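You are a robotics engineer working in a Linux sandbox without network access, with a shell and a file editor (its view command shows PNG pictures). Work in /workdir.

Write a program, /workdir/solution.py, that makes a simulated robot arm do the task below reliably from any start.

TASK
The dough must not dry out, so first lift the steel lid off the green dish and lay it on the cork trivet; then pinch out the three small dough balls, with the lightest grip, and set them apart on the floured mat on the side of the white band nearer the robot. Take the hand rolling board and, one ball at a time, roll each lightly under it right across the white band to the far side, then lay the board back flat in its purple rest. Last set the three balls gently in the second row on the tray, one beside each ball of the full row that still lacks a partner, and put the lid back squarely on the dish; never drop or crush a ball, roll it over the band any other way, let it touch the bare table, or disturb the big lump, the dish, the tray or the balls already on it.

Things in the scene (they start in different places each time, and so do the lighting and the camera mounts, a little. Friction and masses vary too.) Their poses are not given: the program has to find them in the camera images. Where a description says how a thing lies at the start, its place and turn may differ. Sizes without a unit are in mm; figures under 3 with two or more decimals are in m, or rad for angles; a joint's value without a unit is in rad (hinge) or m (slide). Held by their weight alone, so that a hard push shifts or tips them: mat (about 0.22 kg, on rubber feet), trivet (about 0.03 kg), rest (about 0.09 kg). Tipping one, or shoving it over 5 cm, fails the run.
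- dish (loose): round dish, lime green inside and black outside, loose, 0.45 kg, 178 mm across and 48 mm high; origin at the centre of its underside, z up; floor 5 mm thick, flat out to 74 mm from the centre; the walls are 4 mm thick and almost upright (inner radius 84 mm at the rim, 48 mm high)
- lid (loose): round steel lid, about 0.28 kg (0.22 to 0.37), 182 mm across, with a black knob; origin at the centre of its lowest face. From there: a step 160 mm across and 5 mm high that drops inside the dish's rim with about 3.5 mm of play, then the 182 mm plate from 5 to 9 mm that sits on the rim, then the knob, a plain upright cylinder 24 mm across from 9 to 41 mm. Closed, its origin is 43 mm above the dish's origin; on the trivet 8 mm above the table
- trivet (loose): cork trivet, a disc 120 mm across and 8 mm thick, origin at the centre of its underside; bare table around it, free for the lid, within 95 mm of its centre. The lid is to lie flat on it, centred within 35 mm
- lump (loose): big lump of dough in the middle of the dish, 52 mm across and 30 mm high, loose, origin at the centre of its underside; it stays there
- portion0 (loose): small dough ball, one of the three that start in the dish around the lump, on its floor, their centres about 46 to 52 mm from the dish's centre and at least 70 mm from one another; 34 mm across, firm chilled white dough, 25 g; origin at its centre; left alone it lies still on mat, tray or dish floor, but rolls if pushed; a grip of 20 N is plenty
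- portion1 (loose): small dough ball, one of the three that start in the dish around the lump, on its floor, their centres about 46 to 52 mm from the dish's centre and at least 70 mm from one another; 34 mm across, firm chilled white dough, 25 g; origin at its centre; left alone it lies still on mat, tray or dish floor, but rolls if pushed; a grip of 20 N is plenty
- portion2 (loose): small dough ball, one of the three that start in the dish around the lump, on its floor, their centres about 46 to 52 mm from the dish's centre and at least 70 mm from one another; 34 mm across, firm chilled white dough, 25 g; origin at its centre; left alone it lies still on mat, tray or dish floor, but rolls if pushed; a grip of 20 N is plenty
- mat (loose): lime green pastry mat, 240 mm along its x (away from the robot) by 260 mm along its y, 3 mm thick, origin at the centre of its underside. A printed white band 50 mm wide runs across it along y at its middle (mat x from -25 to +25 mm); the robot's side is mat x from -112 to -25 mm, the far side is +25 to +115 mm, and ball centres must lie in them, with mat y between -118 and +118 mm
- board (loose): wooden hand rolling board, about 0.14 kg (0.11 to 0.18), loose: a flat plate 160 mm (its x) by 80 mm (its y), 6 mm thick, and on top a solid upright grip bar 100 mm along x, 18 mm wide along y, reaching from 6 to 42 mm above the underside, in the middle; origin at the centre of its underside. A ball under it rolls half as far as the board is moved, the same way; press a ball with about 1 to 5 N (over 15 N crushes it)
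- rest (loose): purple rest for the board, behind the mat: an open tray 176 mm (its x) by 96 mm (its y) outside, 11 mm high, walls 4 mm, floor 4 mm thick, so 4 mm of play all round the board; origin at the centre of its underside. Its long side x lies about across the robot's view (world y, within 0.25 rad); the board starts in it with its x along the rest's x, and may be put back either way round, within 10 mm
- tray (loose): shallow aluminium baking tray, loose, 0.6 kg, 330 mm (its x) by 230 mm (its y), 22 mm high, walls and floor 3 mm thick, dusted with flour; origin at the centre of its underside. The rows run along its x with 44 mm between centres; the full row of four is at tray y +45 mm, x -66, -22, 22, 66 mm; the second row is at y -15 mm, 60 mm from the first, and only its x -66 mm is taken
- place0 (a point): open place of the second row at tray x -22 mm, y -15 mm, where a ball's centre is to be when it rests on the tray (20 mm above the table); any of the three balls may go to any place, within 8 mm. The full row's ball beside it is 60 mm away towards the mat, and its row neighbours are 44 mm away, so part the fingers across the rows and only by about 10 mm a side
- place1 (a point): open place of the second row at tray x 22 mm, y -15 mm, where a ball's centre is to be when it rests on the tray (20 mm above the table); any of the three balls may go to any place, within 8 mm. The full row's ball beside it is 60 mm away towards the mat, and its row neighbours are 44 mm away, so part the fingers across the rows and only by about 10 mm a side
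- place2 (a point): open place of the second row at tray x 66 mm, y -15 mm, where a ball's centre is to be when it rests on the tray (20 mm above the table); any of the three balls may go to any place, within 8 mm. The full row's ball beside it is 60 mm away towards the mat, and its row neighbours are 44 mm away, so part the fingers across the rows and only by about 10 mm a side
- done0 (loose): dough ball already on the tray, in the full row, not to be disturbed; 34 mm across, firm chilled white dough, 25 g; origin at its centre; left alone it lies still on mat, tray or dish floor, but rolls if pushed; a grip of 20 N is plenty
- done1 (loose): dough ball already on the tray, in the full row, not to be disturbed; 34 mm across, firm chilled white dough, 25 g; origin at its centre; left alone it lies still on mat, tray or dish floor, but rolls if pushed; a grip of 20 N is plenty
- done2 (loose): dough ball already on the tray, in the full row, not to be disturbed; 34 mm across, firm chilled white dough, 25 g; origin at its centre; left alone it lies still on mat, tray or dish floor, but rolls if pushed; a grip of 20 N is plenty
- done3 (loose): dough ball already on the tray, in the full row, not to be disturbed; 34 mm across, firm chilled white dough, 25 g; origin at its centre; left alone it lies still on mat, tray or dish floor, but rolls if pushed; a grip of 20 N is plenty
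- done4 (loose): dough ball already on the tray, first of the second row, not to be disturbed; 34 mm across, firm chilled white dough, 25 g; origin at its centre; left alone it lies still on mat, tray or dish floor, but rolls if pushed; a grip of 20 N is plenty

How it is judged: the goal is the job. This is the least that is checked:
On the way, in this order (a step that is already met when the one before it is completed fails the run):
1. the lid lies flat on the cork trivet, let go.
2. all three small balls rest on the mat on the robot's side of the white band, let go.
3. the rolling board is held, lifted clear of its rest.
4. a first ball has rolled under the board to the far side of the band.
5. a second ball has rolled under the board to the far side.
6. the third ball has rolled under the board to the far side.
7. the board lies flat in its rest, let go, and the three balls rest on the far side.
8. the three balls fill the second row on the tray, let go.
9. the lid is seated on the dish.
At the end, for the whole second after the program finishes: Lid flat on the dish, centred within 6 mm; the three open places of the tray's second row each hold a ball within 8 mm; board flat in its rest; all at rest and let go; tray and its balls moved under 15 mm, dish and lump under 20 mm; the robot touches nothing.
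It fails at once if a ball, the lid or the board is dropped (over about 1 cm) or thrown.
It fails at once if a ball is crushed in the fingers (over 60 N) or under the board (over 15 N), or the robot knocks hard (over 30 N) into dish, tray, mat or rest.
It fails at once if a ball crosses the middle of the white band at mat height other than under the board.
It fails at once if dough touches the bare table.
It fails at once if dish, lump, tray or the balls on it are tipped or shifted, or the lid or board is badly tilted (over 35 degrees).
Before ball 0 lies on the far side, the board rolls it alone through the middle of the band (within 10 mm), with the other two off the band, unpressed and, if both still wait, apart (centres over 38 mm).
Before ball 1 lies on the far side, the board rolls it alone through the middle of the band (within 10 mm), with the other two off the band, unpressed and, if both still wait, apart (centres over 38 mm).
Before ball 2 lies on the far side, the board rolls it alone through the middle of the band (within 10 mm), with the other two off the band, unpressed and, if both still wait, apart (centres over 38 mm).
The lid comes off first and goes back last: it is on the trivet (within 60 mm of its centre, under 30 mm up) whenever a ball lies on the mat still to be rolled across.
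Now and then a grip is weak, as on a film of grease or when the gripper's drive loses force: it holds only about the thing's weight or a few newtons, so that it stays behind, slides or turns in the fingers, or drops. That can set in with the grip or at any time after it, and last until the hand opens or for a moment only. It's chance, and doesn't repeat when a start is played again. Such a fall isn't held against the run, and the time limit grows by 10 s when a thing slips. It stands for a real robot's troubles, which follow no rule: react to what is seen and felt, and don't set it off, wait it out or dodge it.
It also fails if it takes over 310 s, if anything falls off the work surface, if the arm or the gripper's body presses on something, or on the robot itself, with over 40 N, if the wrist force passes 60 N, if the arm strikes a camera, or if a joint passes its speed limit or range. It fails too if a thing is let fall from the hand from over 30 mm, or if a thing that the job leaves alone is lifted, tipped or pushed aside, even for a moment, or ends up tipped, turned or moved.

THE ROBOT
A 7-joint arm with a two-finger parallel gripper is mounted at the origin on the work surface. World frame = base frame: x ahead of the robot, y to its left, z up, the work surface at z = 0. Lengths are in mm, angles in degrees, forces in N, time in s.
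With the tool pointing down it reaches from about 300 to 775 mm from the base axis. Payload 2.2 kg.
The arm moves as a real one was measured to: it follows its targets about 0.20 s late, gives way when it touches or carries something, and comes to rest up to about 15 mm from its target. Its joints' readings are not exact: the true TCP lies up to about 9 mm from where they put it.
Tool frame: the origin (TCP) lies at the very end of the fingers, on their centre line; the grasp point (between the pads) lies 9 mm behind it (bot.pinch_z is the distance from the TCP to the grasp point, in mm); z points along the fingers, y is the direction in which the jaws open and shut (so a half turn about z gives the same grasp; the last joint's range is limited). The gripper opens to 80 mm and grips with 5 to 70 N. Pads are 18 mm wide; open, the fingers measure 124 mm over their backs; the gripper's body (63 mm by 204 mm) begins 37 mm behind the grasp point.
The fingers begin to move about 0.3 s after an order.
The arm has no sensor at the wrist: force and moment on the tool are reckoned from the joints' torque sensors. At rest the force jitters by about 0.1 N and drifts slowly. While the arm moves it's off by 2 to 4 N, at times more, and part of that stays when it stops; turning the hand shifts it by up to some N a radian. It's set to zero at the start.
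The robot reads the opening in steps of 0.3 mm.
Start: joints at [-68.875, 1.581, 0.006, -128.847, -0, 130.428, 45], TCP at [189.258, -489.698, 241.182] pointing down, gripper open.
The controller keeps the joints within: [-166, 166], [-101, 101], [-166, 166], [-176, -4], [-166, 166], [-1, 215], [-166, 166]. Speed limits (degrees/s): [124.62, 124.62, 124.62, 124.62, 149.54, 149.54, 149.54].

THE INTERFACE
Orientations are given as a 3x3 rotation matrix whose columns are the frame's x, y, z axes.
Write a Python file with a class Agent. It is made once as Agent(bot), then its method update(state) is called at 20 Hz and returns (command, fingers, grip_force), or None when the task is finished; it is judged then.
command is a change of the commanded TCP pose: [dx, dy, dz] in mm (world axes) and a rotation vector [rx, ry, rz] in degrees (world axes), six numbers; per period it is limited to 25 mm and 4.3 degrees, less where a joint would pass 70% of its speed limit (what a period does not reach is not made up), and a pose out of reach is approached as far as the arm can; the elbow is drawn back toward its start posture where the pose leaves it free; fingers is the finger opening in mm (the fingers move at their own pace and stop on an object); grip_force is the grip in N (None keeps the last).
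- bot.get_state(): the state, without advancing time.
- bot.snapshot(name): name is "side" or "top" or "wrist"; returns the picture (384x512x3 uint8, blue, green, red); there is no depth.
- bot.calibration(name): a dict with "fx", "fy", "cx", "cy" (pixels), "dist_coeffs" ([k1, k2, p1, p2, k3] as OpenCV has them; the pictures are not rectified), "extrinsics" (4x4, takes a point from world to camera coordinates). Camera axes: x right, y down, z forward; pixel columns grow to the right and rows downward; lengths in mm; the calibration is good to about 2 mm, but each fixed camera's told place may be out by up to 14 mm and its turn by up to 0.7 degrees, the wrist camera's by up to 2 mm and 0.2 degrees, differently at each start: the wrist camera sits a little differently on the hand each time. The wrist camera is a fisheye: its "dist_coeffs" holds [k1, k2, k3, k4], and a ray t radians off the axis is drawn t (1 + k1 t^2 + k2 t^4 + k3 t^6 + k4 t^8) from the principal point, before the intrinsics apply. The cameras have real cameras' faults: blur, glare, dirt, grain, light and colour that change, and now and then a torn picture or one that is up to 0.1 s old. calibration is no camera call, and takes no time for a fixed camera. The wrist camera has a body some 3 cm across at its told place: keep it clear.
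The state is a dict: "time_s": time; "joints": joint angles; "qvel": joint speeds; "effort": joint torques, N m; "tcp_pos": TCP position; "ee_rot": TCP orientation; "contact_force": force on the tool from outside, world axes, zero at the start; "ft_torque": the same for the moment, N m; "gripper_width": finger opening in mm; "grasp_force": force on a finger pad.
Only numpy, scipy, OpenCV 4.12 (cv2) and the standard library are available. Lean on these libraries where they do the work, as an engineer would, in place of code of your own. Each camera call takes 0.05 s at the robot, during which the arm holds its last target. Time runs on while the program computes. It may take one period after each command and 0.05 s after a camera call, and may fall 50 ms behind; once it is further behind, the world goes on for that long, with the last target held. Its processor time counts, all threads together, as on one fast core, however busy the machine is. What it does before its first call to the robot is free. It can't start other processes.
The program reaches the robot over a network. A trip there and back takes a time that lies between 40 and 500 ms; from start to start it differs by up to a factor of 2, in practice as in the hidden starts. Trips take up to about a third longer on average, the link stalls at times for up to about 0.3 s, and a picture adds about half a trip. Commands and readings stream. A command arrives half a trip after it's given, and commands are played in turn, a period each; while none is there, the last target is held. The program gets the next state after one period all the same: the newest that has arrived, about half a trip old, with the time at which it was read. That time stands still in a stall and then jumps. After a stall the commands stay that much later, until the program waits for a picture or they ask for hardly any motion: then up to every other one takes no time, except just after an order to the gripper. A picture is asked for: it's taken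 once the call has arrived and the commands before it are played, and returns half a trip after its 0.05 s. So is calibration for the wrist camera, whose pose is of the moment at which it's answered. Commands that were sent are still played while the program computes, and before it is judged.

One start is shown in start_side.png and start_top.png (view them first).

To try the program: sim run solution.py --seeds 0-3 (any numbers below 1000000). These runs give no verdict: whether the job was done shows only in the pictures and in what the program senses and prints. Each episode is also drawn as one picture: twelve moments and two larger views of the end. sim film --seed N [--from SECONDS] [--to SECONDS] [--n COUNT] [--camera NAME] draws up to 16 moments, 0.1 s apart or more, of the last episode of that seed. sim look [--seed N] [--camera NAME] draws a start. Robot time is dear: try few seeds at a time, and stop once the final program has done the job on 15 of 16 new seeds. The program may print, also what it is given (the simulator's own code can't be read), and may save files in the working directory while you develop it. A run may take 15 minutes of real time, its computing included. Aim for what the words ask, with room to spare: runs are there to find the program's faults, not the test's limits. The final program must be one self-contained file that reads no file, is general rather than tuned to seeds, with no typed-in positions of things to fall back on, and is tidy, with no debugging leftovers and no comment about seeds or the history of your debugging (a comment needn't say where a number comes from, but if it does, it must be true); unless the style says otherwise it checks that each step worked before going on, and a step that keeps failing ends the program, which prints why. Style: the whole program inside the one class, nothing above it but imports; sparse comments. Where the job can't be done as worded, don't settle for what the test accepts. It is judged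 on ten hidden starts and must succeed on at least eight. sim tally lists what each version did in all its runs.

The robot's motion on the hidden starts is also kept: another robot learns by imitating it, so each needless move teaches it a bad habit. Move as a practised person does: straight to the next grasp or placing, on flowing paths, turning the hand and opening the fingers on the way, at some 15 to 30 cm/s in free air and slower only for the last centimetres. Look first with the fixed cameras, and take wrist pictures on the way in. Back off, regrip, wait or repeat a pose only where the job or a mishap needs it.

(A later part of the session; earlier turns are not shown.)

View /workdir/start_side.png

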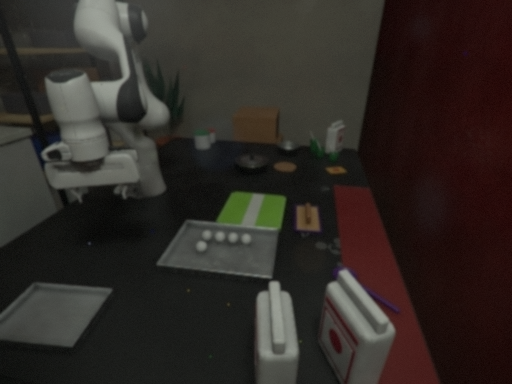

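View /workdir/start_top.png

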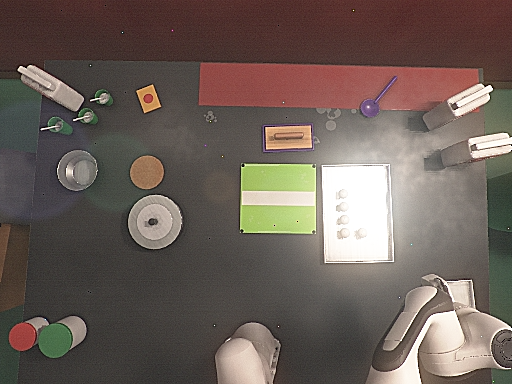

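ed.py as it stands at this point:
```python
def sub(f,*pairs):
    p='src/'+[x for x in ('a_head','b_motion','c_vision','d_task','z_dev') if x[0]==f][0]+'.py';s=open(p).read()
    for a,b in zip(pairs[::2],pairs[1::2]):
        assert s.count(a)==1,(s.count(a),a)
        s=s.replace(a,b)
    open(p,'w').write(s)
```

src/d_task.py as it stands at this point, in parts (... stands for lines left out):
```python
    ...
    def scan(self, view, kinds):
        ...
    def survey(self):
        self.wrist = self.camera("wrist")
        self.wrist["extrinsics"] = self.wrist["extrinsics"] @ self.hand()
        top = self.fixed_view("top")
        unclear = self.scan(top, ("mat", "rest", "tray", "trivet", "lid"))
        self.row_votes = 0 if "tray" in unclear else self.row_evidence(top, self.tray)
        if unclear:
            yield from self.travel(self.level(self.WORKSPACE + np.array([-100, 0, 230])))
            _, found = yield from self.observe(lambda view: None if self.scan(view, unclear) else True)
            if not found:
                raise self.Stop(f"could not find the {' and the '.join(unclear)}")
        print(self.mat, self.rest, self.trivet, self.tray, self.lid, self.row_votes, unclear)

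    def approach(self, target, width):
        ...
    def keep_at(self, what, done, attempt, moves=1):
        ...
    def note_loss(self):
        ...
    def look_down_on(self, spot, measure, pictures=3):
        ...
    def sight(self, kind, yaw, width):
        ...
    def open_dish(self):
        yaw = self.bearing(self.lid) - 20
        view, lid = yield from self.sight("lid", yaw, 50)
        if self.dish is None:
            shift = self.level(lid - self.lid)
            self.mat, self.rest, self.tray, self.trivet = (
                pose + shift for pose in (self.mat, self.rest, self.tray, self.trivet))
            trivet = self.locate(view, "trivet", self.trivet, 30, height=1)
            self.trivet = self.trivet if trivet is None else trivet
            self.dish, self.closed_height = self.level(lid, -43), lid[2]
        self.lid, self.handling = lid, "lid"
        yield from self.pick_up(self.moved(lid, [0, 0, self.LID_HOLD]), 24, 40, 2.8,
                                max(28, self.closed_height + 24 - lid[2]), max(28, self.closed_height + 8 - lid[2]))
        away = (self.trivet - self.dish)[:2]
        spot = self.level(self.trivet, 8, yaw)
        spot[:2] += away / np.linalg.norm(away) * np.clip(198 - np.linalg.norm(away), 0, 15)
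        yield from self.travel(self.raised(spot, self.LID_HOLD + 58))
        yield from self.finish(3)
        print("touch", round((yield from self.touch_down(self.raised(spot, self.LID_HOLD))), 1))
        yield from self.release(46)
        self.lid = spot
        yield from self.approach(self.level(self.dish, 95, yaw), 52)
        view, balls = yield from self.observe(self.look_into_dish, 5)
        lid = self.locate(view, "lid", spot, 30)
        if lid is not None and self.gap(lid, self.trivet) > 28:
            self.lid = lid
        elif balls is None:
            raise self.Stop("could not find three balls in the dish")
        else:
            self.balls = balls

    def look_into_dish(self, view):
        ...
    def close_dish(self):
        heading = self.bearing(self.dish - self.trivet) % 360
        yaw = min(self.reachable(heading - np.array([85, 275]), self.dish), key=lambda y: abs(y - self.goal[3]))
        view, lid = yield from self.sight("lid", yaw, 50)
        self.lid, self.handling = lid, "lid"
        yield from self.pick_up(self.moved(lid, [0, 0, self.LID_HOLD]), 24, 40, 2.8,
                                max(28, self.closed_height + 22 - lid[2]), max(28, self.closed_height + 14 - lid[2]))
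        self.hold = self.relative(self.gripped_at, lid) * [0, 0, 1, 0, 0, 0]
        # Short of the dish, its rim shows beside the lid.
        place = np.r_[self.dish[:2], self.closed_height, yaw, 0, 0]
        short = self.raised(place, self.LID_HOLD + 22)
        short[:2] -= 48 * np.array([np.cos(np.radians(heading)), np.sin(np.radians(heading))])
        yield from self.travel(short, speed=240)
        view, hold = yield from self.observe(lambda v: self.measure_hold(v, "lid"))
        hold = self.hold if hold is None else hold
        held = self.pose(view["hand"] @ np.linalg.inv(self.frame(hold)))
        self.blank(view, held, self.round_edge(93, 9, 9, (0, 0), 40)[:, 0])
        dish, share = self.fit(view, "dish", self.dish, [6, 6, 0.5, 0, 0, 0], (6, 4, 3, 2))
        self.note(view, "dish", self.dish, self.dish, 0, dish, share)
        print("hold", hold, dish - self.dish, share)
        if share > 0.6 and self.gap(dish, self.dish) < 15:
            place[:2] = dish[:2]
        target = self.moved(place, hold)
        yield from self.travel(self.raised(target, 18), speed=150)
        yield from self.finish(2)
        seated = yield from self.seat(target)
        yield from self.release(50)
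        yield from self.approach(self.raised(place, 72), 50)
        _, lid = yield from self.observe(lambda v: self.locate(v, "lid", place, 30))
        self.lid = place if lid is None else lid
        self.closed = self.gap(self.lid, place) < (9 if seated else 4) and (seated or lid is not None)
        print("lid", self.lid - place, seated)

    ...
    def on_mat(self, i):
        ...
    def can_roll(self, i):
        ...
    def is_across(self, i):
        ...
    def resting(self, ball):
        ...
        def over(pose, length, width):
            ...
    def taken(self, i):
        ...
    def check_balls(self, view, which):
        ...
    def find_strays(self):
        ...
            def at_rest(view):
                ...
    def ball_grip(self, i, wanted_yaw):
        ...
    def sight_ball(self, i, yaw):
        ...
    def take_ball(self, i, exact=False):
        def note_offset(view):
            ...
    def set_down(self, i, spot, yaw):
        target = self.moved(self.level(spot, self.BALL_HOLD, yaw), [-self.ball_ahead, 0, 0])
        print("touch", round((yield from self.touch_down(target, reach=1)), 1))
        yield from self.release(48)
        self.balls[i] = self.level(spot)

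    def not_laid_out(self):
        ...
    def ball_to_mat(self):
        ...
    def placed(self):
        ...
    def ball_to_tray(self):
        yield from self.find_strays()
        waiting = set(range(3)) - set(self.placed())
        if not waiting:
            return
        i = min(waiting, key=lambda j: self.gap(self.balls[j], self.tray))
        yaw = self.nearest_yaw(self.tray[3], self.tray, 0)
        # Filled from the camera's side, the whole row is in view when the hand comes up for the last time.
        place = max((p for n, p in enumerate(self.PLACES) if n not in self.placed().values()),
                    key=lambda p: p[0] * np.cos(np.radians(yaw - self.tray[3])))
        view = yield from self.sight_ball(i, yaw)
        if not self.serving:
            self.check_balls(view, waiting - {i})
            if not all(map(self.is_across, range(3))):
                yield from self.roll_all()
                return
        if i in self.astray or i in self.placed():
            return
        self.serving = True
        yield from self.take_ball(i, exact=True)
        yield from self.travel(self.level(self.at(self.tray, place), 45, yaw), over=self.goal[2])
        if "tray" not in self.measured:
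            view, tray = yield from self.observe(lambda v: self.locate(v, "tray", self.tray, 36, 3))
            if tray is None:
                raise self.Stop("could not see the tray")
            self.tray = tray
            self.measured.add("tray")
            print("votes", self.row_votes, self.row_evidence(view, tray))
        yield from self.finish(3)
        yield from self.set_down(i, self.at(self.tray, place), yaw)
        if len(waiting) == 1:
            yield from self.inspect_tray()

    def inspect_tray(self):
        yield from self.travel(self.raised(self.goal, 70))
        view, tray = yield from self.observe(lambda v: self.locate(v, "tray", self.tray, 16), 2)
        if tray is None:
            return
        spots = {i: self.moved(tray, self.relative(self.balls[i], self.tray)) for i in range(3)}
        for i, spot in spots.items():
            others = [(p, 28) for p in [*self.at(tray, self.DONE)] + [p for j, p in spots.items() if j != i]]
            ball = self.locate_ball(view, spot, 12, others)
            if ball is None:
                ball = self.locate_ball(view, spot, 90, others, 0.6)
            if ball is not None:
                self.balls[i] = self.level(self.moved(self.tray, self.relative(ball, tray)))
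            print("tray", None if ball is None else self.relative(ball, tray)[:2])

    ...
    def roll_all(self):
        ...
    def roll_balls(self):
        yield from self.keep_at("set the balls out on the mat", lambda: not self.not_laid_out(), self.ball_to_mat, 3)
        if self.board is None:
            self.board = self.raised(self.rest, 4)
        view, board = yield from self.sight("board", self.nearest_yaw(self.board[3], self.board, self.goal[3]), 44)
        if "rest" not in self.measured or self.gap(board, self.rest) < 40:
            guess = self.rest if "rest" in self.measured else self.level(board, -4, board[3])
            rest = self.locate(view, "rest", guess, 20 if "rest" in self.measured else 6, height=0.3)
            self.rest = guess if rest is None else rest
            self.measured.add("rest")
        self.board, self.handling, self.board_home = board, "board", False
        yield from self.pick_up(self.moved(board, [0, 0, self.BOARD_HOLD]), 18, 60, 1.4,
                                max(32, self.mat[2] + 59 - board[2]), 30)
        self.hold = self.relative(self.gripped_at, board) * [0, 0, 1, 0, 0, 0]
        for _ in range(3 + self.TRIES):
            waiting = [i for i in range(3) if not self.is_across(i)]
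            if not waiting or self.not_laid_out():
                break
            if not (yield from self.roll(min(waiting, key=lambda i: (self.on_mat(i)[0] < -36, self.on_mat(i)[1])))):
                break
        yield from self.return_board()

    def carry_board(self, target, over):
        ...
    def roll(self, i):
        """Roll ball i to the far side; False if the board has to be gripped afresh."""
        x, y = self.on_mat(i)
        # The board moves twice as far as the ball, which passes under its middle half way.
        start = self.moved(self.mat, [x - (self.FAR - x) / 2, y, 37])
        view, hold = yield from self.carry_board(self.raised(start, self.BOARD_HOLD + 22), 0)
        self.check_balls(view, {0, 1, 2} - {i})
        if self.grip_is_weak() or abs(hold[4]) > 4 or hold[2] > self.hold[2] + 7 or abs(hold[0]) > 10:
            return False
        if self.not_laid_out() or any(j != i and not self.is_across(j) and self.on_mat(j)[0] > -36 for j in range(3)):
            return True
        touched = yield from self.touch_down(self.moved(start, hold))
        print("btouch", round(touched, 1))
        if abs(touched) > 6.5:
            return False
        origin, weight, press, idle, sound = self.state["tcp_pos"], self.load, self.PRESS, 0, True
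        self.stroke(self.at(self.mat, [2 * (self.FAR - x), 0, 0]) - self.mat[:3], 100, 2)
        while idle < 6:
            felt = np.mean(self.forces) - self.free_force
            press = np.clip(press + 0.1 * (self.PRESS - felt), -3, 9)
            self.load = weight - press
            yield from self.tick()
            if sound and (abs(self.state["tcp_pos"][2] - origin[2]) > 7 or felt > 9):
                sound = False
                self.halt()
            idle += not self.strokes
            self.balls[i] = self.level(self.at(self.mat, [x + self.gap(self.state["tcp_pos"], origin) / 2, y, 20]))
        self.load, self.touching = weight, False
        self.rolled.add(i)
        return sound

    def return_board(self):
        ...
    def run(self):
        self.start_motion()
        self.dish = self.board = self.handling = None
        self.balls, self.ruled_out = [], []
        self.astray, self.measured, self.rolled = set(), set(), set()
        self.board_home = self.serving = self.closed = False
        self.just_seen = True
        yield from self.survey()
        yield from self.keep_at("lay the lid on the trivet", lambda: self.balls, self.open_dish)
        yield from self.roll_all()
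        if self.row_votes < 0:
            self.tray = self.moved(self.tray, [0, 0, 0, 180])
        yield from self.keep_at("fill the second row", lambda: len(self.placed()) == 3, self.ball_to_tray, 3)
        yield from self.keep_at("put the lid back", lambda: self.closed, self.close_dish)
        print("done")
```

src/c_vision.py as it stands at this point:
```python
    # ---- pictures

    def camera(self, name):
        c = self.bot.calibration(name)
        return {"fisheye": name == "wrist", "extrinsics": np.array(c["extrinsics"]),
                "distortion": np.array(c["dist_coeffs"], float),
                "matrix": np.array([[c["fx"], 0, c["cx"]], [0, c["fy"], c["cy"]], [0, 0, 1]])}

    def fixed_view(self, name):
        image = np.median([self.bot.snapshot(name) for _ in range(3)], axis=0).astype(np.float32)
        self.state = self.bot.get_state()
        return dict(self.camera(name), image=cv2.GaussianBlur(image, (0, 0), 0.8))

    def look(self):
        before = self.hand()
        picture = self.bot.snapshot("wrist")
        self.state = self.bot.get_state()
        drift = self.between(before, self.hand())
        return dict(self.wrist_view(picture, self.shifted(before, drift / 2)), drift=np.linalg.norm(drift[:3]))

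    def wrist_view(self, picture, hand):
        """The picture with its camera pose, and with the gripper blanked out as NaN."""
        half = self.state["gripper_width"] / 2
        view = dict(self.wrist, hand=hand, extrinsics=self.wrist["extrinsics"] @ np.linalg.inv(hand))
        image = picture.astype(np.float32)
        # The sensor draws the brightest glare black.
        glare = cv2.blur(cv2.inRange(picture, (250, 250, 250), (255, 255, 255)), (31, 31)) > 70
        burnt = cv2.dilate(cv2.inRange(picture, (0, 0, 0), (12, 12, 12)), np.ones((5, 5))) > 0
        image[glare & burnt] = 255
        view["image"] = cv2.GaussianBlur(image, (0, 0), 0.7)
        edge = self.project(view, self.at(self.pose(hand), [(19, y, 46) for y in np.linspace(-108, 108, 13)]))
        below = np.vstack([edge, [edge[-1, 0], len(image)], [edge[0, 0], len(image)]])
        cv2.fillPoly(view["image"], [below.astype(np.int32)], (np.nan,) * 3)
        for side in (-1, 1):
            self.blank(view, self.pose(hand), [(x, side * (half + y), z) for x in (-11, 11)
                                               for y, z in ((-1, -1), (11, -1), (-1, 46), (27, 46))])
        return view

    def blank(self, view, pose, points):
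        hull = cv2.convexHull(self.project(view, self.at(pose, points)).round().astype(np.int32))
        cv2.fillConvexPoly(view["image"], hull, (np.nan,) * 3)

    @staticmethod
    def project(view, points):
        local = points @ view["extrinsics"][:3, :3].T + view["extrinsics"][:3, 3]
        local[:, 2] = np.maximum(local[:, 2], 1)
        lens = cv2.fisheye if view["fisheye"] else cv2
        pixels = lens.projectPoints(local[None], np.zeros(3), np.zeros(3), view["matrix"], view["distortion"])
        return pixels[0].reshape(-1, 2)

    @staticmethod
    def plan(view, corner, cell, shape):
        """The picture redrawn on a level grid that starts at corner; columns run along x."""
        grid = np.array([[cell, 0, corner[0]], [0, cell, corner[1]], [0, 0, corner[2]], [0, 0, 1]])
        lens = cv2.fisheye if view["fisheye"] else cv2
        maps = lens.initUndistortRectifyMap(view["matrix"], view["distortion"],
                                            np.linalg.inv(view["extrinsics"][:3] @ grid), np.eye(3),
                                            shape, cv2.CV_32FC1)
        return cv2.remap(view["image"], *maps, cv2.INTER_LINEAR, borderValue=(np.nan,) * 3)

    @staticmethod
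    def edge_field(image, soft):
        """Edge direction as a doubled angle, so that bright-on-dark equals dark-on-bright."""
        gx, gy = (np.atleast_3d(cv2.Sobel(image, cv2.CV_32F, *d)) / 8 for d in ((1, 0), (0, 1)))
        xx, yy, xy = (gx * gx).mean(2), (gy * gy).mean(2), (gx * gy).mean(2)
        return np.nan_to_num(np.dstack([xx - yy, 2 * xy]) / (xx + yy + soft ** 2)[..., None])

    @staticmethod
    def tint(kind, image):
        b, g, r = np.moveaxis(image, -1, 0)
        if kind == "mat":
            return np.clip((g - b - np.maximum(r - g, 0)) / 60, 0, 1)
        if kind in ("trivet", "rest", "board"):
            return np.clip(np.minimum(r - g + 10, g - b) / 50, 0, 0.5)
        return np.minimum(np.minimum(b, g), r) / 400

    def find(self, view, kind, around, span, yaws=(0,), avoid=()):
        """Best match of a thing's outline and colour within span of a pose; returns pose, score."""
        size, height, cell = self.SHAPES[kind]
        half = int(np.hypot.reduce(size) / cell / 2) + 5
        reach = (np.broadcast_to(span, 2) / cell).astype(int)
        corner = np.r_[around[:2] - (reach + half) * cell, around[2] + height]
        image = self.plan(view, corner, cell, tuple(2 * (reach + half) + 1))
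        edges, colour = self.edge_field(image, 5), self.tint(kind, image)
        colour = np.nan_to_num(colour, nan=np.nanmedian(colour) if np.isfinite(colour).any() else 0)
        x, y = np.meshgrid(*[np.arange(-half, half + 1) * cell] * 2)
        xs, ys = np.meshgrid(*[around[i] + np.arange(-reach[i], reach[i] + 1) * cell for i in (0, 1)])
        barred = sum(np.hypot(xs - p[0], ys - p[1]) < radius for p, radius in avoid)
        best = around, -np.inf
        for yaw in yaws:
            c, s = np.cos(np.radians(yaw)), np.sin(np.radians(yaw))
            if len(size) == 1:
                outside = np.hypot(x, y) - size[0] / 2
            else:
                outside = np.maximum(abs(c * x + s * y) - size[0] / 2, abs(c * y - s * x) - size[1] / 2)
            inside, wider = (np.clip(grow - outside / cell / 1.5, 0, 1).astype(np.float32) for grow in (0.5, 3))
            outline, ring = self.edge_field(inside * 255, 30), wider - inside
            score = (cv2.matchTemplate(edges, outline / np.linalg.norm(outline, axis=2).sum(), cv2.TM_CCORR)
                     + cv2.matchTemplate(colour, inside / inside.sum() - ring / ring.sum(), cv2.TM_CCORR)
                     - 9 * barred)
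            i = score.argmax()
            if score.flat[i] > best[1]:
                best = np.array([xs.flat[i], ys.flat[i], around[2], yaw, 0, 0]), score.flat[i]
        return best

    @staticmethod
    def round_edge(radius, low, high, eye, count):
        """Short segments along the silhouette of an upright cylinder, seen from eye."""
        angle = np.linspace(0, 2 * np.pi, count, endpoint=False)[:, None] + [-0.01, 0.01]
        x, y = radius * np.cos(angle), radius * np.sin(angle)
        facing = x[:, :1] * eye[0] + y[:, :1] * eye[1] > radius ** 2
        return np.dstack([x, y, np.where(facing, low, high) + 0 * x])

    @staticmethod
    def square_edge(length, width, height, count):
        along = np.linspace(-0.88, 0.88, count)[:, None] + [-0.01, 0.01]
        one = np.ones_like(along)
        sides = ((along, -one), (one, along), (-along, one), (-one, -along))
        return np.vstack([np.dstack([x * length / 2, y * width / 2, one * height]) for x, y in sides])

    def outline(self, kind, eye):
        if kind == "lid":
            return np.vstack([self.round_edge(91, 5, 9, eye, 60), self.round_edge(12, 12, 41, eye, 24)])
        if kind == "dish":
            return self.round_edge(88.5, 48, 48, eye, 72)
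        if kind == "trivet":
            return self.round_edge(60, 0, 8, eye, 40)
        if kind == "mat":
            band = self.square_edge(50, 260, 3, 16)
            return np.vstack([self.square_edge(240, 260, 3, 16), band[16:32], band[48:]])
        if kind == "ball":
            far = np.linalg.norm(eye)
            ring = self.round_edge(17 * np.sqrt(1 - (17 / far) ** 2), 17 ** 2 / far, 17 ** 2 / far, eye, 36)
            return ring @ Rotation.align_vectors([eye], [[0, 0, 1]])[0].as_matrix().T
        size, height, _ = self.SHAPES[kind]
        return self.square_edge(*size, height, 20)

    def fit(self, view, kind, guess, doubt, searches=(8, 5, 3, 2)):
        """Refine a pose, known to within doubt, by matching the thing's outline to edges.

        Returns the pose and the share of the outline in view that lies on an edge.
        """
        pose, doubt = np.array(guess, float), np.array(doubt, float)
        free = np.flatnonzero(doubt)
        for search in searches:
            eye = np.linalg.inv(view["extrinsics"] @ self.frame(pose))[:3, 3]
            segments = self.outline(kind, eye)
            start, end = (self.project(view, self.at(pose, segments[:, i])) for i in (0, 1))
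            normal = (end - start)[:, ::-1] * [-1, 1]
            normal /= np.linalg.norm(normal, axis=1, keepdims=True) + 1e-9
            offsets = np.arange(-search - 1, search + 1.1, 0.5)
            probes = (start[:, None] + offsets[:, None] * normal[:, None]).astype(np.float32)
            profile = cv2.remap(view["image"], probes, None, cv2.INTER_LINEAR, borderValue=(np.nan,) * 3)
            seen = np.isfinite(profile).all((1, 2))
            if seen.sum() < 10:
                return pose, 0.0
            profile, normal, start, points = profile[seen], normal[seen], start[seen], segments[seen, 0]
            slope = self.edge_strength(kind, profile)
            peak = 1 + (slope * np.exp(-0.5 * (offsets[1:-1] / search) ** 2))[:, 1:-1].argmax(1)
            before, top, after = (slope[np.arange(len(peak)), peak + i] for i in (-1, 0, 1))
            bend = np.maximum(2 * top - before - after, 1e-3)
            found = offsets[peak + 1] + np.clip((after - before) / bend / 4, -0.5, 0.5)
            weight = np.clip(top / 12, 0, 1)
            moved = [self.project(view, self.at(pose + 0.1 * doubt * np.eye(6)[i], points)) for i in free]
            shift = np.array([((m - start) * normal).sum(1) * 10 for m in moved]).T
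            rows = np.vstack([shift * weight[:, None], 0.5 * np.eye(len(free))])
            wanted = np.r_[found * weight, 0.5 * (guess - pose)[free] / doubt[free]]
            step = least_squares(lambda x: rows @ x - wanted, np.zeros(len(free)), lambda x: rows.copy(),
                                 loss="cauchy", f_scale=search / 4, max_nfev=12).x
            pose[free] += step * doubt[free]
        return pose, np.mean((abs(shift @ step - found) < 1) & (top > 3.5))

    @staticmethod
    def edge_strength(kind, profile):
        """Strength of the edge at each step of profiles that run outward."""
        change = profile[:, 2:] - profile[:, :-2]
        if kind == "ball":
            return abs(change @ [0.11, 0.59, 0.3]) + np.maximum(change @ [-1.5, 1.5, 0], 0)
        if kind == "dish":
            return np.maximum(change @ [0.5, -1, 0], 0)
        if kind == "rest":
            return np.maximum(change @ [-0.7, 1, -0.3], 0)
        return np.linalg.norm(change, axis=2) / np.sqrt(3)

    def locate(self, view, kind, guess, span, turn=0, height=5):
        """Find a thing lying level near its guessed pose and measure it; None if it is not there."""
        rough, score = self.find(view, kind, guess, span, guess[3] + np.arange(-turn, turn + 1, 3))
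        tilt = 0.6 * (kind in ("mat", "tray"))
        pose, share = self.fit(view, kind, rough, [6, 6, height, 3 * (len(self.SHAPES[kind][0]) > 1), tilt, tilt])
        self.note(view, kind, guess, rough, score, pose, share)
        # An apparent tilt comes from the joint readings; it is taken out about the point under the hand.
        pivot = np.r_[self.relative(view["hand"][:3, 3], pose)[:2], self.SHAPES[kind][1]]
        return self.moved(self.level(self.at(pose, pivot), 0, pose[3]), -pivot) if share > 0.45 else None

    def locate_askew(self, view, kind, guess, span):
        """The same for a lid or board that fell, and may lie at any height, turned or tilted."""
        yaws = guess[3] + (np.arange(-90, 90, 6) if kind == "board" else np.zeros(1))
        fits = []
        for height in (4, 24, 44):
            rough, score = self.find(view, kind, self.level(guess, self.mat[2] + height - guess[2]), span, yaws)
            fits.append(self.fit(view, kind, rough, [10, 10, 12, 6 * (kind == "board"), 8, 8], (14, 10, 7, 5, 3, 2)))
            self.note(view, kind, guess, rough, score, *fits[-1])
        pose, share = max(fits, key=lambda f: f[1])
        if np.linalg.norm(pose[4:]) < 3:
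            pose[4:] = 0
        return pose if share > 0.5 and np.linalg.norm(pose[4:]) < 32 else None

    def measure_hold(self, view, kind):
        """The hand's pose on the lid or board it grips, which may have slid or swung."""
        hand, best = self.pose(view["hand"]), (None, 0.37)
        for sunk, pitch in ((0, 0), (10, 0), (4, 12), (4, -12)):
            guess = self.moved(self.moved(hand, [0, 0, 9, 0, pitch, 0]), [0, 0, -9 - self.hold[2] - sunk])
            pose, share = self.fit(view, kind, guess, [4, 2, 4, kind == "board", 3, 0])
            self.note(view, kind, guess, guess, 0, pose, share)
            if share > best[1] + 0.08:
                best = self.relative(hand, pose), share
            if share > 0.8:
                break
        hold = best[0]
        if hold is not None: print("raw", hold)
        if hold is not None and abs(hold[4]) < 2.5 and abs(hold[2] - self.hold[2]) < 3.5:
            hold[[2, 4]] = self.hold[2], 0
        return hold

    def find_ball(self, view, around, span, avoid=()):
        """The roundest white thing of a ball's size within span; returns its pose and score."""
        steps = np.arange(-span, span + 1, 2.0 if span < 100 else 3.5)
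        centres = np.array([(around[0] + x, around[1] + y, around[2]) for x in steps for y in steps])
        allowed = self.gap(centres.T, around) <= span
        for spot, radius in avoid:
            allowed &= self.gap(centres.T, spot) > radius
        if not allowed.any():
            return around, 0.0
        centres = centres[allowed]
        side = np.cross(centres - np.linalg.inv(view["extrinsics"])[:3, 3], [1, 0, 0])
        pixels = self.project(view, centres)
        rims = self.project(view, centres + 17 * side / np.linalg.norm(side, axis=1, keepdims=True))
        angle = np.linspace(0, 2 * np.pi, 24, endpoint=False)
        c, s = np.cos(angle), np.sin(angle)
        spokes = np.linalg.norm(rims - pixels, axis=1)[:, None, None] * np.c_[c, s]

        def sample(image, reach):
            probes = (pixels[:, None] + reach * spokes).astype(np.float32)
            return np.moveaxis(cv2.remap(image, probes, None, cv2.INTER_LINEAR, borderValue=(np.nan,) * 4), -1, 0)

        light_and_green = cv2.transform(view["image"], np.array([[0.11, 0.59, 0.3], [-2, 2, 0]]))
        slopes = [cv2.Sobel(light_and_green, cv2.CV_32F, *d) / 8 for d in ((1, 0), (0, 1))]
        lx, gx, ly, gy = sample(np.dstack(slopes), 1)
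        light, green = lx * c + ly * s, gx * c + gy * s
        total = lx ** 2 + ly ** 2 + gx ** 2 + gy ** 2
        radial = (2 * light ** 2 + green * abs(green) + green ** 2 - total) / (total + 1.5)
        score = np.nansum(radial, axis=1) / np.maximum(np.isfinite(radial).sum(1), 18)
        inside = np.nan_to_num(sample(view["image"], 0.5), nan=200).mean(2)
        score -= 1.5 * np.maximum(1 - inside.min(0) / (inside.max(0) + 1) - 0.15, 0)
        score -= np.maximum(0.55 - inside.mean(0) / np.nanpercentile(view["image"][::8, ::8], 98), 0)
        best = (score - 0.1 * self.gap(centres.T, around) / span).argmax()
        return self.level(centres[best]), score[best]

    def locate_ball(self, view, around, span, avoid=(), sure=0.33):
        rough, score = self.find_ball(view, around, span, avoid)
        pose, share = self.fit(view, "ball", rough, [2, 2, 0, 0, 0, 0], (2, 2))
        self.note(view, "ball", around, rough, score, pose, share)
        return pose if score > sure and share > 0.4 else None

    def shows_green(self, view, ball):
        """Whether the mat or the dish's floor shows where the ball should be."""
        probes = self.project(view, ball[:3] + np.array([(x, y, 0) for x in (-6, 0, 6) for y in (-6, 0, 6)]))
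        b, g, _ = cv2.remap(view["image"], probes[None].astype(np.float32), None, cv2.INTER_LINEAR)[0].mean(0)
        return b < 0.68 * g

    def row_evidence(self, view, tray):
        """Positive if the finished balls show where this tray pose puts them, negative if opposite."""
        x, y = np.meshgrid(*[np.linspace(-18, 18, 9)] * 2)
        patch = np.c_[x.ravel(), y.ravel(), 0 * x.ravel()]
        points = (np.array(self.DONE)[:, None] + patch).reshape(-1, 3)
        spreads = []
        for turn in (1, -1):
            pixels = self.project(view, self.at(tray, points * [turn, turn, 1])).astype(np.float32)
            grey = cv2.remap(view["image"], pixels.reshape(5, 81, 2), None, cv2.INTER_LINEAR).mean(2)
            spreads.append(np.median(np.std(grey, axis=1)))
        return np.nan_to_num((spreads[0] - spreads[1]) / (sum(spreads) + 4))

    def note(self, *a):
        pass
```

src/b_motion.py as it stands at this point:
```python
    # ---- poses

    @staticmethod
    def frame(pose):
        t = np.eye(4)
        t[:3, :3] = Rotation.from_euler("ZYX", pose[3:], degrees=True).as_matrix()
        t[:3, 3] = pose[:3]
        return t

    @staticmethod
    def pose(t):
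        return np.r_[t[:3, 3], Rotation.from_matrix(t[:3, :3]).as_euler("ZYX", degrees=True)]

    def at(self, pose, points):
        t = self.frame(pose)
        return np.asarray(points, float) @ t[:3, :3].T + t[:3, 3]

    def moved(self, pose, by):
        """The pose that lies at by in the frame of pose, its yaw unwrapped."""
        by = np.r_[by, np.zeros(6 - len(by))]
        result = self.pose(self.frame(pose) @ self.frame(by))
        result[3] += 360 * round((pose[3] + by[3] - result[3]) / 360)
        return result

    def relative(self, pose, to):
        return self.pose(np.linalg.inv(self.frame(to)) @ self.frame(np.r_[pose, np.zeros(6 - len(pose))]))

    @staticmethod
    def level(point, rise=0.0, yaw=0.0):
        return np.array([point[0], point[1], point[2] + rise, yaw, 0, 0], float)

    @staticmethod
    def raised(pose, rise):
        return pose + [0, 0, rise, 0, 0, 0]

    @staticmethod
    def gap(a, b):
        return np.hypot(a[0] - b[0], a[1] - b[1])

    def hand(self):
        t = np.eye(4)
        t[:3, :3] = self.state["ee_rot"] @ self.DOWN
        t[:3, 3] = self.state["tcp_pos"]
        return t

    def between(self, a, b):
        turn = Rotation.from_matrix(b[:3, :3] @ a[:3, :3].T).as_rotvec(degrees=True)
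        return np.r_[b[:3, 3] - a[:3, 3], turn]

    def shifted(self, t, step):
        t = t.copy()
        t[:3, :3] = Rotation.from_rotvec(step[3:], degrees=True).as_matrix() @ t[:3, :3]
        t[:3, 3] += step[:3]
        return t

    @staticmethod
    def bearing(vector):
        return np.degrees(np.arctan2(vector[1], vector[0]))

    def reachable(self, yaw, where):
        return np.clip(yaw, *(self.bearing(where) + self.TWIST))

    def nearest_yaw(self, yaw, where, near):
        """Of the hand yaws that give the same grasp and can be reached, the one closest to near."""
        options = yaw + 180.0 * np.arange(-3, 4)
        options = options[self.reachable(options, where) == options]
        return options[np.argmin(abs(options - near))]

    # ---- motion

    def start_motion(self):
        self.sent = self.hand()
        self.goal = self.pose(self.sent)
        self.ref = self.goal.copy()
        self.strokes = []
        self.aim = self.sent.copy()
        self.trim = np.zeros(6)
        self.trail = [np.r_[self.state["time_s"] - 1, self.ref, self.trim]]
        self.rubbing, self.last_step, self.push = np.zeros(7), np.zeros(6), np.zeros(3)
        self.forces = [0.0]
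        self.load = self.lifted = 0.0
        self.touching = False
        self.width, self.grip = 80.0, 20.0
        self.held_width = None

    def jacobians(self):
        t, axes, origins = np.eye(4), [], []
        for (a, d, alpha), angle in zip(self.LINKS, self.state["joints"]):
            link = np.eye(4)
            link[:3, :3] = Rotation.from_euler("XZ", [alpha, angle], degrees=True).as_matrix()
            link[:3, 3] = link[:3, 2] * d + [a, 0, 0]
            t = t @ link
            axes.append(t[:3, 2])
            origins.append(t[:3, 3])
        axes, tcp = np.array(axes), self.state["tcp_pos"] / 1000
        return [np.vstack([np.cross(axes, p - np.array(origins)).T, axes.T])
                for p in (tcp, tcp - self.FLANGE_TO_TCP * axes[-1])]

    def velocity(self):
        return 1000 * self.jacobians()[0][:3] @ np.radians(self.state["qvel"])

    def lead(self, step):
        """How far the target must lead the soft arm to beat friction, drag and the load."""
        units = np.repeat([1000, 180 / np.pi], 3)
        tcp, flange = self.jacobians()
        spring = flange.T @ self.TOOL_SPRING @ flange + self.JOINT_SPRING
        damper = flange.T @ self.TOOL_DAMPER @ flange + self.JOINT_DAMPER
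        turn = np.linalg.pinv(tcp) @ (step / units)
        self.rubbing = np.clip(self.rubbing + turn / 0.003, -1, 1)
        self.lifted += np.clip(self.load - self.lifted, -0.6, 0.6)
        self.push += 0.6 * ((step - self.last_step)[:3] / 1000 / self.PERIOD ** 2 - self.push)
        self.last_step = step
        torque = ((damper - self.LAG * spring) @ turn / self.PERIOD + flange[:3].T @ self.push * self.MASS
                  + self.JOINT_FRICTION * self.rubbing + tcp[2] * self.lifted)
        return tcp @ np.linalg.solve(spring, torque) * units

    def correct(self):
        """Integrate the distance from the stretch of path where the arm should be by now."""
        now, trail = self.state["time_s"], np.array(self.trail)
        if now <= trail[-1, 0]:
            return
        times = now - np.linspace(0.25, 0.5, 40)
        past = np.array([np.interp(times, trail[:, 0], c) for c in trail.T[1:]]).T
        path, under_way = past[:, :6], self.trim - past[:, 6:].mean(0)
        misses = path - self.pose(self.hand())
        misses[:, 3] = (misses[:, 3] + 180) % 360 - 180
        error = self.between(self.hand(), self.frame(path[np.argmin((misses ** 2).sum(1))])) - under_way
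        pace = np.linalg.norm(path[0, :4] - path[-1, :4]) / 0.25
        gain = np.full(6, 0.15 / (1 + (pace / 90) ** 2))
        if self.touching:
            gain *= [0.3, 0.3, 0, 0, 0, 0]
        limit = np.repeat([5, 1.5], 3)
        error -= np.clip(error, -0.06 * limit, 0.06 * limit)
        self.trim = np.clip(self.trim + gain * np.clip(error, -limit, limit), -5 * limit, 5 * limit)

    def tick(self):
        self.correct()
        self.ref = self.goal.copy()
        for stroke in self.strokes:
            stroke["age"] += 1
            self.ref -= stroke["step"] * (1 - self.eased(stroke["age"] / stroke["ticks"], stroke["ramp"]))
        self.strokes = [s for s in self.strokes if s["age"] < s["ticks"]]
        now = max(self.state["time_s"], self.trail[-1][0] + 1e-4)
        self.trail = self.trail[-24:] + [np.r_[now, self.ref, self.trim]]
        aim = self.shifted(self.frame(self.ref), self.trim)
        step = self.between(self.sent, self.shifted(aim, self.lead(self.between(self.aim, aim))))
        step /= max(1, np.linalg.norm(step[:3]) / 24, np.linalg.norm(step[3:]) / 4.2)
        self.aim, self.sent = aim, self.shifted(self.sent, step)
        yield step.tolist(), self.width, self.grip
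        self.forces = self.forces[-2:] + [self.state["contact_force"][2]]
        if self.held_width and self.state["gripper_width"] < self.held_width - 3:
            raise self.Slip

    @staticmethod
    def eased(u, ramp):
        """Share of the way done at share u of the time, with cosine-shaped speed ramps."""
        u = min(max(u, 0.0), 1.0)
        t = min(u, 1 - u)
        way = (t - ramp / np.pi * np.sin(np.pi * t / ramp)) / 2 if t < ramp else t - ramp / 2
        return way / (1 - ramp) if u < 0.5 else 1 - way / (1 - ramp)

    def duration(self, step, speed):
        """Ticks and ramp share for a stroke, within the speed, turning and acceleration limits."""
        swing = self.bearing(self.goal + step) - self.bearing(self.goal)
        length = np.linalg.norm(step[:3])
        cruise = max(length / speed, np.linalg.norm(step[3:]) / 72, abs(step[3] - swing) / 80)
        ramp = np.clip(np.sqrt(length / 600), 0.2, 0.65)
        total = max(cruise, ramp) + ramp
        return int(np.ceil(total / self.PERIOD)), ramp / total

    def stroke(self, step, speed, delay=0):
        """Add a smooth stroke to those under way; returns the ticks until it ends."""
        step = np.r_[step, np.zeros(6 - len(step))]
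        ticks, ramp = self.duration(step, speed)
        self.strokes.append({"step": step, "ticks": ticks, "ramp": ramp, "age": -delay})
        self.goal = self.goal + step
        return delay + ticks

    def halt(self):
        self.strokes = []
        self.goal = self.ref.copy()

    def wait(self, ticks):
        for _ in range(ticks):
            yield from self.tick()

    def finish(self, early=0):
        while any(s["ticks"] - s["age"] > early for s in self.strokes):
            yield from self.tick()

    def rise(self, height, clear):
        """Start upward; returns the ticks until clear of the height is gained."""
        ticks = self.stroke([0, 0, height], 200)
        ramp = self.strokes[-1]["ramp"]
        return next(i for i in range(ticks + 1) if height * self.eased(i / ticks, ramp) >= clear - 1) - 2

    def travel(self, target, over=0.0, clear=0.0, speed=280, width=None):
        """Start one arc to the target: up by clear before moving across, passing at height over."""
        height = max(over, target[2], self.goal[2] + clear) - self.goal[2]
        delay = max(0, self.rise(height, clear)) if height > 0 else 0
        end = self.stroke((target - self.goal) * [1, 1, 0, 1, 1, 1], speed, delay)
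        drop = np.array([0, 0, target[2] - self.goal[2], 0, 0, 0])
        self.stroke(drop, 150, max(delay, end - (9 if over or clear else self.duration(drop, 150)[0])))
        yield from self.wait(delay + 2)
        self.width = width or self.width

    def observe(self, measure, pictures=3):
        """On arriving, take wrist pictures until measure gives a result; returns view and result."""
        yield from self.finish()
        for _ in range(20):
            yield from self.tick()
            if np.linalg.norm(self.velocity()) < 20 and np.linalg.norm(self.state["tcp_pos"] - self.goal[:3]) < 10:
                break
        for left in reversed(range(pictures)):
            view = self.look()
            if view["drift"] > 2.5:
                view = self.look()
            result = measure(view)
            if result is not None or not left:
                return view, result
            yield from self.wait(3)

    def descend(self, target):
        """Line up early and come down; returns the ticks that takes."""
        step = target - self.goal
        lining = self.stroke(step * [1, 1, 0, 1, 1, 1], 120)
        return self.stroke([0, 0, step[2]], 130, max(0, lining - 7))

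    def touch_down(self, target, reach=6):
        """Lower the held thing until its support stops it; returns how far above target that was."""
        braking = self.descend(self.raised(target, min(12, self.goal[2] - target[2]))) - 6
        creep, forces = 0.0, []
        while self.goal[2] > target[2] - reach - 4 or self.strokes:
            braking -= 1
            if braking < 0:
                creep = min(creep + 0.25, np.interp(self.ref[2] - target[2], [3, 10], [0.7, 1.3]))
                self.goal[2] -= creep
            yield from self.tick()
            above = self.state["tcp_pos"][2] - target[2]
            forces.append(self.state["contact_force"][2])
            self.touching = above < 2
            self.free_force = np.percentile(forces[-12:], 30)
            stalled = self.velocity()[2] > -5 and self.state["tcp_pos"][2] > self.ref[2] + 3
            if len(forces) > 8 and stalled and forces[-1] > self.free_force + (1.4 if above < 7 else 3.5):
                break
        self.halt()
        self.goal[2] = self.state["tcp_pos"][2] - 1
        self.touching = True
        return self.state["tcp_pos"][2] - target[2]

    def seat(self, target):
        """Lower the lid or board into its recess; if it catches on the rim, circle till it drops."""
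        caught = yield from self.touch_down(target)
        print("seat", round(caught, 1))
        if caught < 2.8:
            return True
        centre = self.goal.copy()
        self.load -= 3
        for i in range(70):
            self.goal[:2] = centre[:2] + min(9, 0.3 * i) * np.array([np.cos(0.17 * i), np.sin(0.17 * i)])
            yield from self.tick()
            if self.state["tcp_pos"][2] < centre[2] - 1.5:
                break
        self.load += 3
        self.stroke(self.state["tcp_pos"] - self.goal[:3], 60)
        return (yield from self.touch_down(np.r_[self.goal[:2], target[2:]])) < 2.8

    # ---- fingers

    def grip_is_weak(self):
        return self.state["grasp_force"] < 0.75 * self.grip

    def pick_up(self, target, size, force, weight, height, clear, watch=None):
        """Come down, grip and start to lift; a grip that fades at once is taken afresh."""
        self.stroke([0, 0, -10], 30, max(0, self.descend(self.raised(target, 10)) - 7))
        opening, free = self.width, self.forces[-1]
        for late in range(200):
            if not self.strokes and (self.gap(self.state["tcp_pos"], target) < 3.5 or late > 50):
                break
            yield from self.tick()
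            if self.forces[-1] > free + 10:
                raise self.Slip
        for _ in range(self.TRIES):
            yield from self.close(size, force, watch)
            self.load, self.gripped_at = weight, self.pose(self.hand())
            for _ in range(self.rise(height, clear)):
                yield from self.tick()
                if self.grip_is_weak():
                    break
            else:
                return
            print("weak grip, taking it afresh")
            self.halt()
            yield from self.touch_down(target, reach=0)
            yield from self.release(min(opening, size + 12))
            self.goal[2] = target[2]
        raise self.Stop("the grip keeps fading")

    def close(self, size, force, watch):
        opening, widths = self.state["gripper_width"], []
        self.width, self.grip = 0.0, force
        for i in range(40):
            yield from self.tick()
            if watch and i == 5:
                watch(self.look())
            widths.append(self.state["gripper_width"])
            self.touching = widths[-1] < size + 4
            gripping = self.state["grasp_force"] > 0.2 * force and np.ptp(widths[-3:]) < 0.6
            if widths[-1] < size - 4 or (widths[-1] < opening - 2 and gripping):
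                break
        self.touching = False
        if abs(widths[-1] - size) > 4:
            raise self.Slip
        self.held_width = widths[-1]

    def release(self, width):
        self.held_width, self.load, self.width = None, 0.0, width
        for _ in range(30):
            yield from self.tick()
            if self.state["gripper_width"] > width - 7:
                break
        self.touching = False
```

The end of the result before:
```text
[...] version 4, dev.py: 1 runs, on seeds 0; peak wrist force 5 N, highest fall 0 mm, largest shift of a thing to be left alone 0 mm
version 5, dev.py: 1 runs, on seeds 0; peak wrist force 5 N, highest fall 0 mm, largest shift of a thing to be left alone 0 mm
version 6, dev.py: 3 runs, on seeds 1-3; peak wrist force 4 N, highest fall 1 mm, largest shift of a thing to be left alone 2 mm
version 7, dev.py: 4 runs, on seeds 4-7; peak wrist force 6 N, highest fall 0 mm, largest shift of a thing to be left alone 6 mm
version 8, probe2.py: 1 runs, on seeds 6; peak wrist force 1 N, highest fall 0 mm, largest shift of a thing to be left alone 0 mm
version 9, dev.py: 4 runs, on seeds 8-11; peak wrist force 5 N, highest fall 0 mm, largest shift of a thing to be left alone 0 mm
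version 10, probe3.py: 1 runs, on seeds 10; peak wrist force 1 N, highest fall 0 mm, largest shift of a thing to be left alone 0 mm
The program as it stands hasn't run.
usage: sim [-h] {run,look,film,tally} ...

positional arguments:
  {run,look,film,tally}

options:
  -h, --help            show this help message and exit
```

```bash
cd /workdir && cat > e1.py <<'EOF'
from ed import sub
sub('d',
'''        # Filled from the camera's side, the whole row is in view when the hand comes up for the last time.
        place = max((p for n, p in enumerate(self.PLACES) if n not in self.placed().values()),
                    key=lambda p: p[0] * np.cos(np.radians(yaw - self.tray[3])))
''',
'''        # First the place with the best view of the tray, last the one with a view of the whole row.
        order = (0, 2, 1) if np.cos(np.radians(yaw - self.tray[3])) > 0 else (2, 0, 1)
        place = next(self.PLACES[n] for n in order if n not in self.placed().values())
''',
'''            view, tray = yield from self.observe(lambda v: self.locate(v, "tray", self.tray, 36, 3))
''',
'''            _, tray = yield from self.observe(lambda v: self.locate_tray(v, 36))
''',
'''            print("votes", self.row_votes, self.row_evidence(view, tray))
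''','',
'''        view, tray = yield from self.observe(lambda v: self.locate(v, "tray", self.tray, 16), 2)
        if tray is None:
            return
        spots = {i: self.moved(tray, self.relative(self.balls[i], self.tray)) for i in range(3)}
        for i, spot in spots.items():
            others = [(p, 28) for p in [*self.at(tray, self.DONE)] + [p for j, p in spots.items() if j != i]]
            ball = self.locate_ball(view, spot, 12, others)
            if ball is None:
                ball = self.locate_ball(view, spot, 90, others, 0.6)
            if ball is not None:
                self.balls[i] = self.level(self.moved(self.tray, self.relative(ball, tray)))
            print("tray", None if ball is None else self.relative(ball, tray)[:2])
''',
'''        view, tray = yield from self.observe(lambda v: self.locate_tray(v, 16), 2)
        if tray is None:
            return
        self.balls = [self.level(self.moved(tray, self.relative(ball, self.tray))) for ball in self.balls]
        self.tray = tray
        for i, spot in enumerate(self.balls):
            ball = self.locate_ball(view, spot, 12, self.taken(i))
            if ball is None:
                ball = self.locate_ball(view, spot, 90, self.taken(i), 0.6)
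            if ball is not None:
                self.balls[i] = ball
            print("tray", None if ball is None else self.relative(ball, tray)[:2])  # DBG
''',
'''            self.rest = guess if rest is None else rest
''',
'''            self.rest = guess if rest is None else np.r_[rest[:2], guess[2], rest[3:]]
''',
'''        print("btouch", round(touched, 1))
        if abs(touched) > 6.5:
''',
'''        print("btouch", round(touched, 1))  # DBG
        if not -9 < touched < 7:
''',
'touched = yield from self.touch_down(self.moved(start, hold))','touched = yield from self.touch_down(self.moved(start, hold), reach=9)',
'''        print("touch", round((yield from self.touch_down(target, reach=1)), 1))
''','''        _t = yield from self.touch_down(target, reach=3)
        print("touch", round(_t, 1))  # DBG
''',
'''        print("touch", round((yield from self.touch_down(self.raised(spot, self.LID_HOLD))), 1))
''','''        _t = yield from self.touch_down(self.raised(spot, self.LID_HOLD))
        print("touch", round(_t, 1))  # DBG
''',
'self.row_votes, unclear)\n','self.row_votes, unclear)  # DBG\n',
'dish - self.dish, share)\n','dish - self.dish, share)  # DBG\n',
'self.lid - place, seated)\n','self.lid - place, seated)  # DBG\n',
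'print("done")','print("done")  # DBG\n',
)
sub('c',
'''    def shows_green(''','''    def locate_tray(self, view, span):
        """The tray by its outline, then centred on the balls that are already on it."""
        tray = self.locate(view, "tray", self.tray, span, 3)
        if tray is None:
            return None
        pairs = [(self.locate_ball(view, spot, 10, sure=0.5), spot) for spot in self.at(tray, self.DONE)]
        misses = [ball[:2] - spot[:2] for ball, spot in pairs if ball is not None]
        print("done balls", np.array(misses).ravel())  # DBG
        if len(misses) > 1:
            tray[:2] += np.median(misses, axis=0)
        return tray

    def shows_green(''',
'print("raw", hold)','print("raw", hold)  # DBG')
sub('b','print("seat", round(caught, 1))','print("seat", round(caught, 1))  # DBG')
EOF
python3 e1.py && cat last.txt | head -120
```

```text
seed 8: ran (100.38 s, 0.47 s of it while the program computed)
  peaks (forces smoothed over 0.04 s; joint_speed as a share of its limit): {'wrist_N': 4.78, 'joint_speed': 0.52}
  printed:
    LOG d/r17519192.pkl
    [457.   96.9   0.    0.4   0.    0. ] [694.  104.7   0.   78.    0.    0. ] [580. 380.   0.   0.   0.   0.] [ 519.5 -283.     0.    51.8    0.     0. ] [409. 336.  43.   0.   0.   0.] 0.5560942 []
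    touch -1.9
    touch -1.6
    touch -1.5
    touch -1.3
    raw [-1.1 -0.2 16.4  0.1 -0.8 -0. ]
    btouch -0.2
    raw [-1.1 -0.3 16.1  0.1 -0.8 -0. ]
    btouch -0.2
    raw [-1.  -0.3 16.3 -0.1 -0.3  0. ]
    btouch 0.3
    raw [-1.2 -0.3 16.2 -0.2 -0.6  0. ]
    seat -2.3
    votes 1.0452784 0.0
    touch -0.7
    touch -1.3
    touch -1.2
    tray [-23.4 -15.4]
    tray [ 64.2 -13. ]
    tray [ 20.5 -14.4]
    raw [-3.4  0.4 17.  -0.  -1.3  0. ]
    hold [-3.4  0.4 16.8 -0.   0.   0. ] [ 0.5 -1.2  0.1  0.   0.   0. ] 1.0
    seat 3.7
    lid [-2.5  0.6  0.6  0.   0.   0. ] True
    done
seed 9: ran (101.99 s, 0.45 s of it while the program computed)
  peaks (forces smoothed over 0.04 s; joint_speed as a share of its limit): {'wrist_N': 3.95, 'joint_speed': 0.56}
  printed:
    LOG d/r17519988.pkl
    [444.7  43.5   0.    2.6   0.    0. ] [648.5  12.4   0.   90.    0.    0. ] [604. 416.   0.   0.   0.   0.] [ 533.4 -343.7    0.    53.2    0.     0. ] [400. 312.  43.   0.   0.   0.] 0.5796283 []
    touch 1.2
    touch -1.6
    touch -1.6
    touch -1.5
    raw [ 0.3  0.5 13.2 -0.1  0.3 -0. ]
    btouch -3.7
    raw [ 0.4  0.1 12.9  1.2 -2.1 -0. ]
    btouch -3.6
    raw [ 0.8 -0.6 11.3  0.9 -0.9 -0. ]
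    btouch -3.4
    raw [ 0.4  0.9 13.6  0.   0.7  0. ]
    seat -4.5
    votes 0.7061088 0.0
    touch 0.5
    touch 0.2
    touch -0.2
    tray [ 63.7 -18.6]
    tray [ 20.3 -19.2]
    tray [-23.5 -20.5]
    raw [-2.7  2.1 16.7 -0.  -0.7  0. ]
    hold [-2.7  2.1 17.  -0.   0.   0. ] [0.1 1.4 0.  0.  0.  0. ] 1.0
    seat 1.0
    lid [ 0.9 -1.2  0.7  0.   0.   0. ] True
    done
seed 10: ran (101.7 s, 0.52 s of it while the program computed)
  peaks (forces smoothed over 0.04 s; joint_speed as a share of its limit): {'wrist_N': 4.52, 'joint_speed': 0.56}
  printed:
    LOG d/r17519954.pkl
    [454.7 -42.1   0.   -1.5   0.    0. ] [688.6 -81.3   0.   99.    0.    0. ] [604. 384.   0.   0.   0.   0.] [ 464.4 -327.3    0.     4.4    0.     0. ] [415. 264.  43.   0.   0.   0.] 0.78168 []
    touch 1.0
    touch -1.7
    weak grip, taking it afresh
    touch -1.3
    touch -0.5
    raw [ 1.3 -1.3 14.3  0.   1.2  0. ]
    btouch -4.6
    raw [ 1.3 -1.3 14.3  0.1  1.3  0. ]
    btouch -4.6
    raw [ 1.3 -1.3 14.3  0.1  1.2  0. ]
    btouch -4.5
    raw [ 1.3 -1.3 15.4  0.2  1.8  0. ]
    seat -3.6
    votes 1.1977271 0.0
    touch 1.8
    touch 1.4
    touch 0.1
    tray [-22.8 -21.1]
    tray [ 21.2 -19.7]
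    tray [ 67.7 -15. ]
    raw [ 2.7 -2.2 16.5 -0.   0.8 -0. ]
    hold [ 2.7 -2.2 17.2 -0.   0.  -0. ] [ 1.2 -1.6 -1.5  0.   0.   0. ] 1.0
    seat 0.3
    lid [ 1.  -1.6 -0.2 -0.   0.   0. ] True
    done
seed 11: ran (103.16 s, 0.46 s of it while the program computed)
  peaks (forces smoothed over 0.04 s; joint_speed as a share of its limit): {'wrist_N': 3.84, 'joint_speed': 0.56}
  printed:
    LOG d/r17519731.pkl
    [453.  -44.1   0.   -2.3   0.    0. ] [683.8 -77.7   0.   99.    0.    0. ] [592. 296.   0.   0.   0.   0.] [ 490.8 -401.3    0.   -85.7    0.     0. ] [373. 249.  43.   0.   0.   0.] 0.434482 []
    touch 0.6
    touch -0.3
    touch -1.5
    weak grip, taking it afresh
    touch -1.5
    raw [-3.   0.7 13.6  0.1 -0.8 -0. ]
    btouch -3.0
    raw [-3.1  0.6 13.4  0.1 -1.  -0. ]
    btouch -3.1
    raw [-2.8  0.7 13.4 -0.1 -0.1  0. ]
    btouch -3.0
    raw [-2.9  0.4 12.9  0.1 -1.2 -0. ]
    seat -4.3
    votes 0.5971837 0.0
    touch 0.5
    touch -0.1
    touch -1.4
    tray [-22.3 -19.1]
    tray [ 21.2 -17.6]
    tray [ 66.1 -16.9]
    raw [ 3.   0.1 16.3 -0.   1.7 -0. ]
    hold [ 3.   0.1 17.1 -0.   0.  -0. ] [ 0.5  0.  -0.2  0.   0.   0. ] 1.0
    seat 2.3
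    lid [ 1.2 -2.6  2.5  0.   0.   0. ] True
    done
seed 8 drawn, picture: /workdir/pics/film_17_8.png
seed 9 drawn, picture: /workdir/pics/film_17_9.png
```

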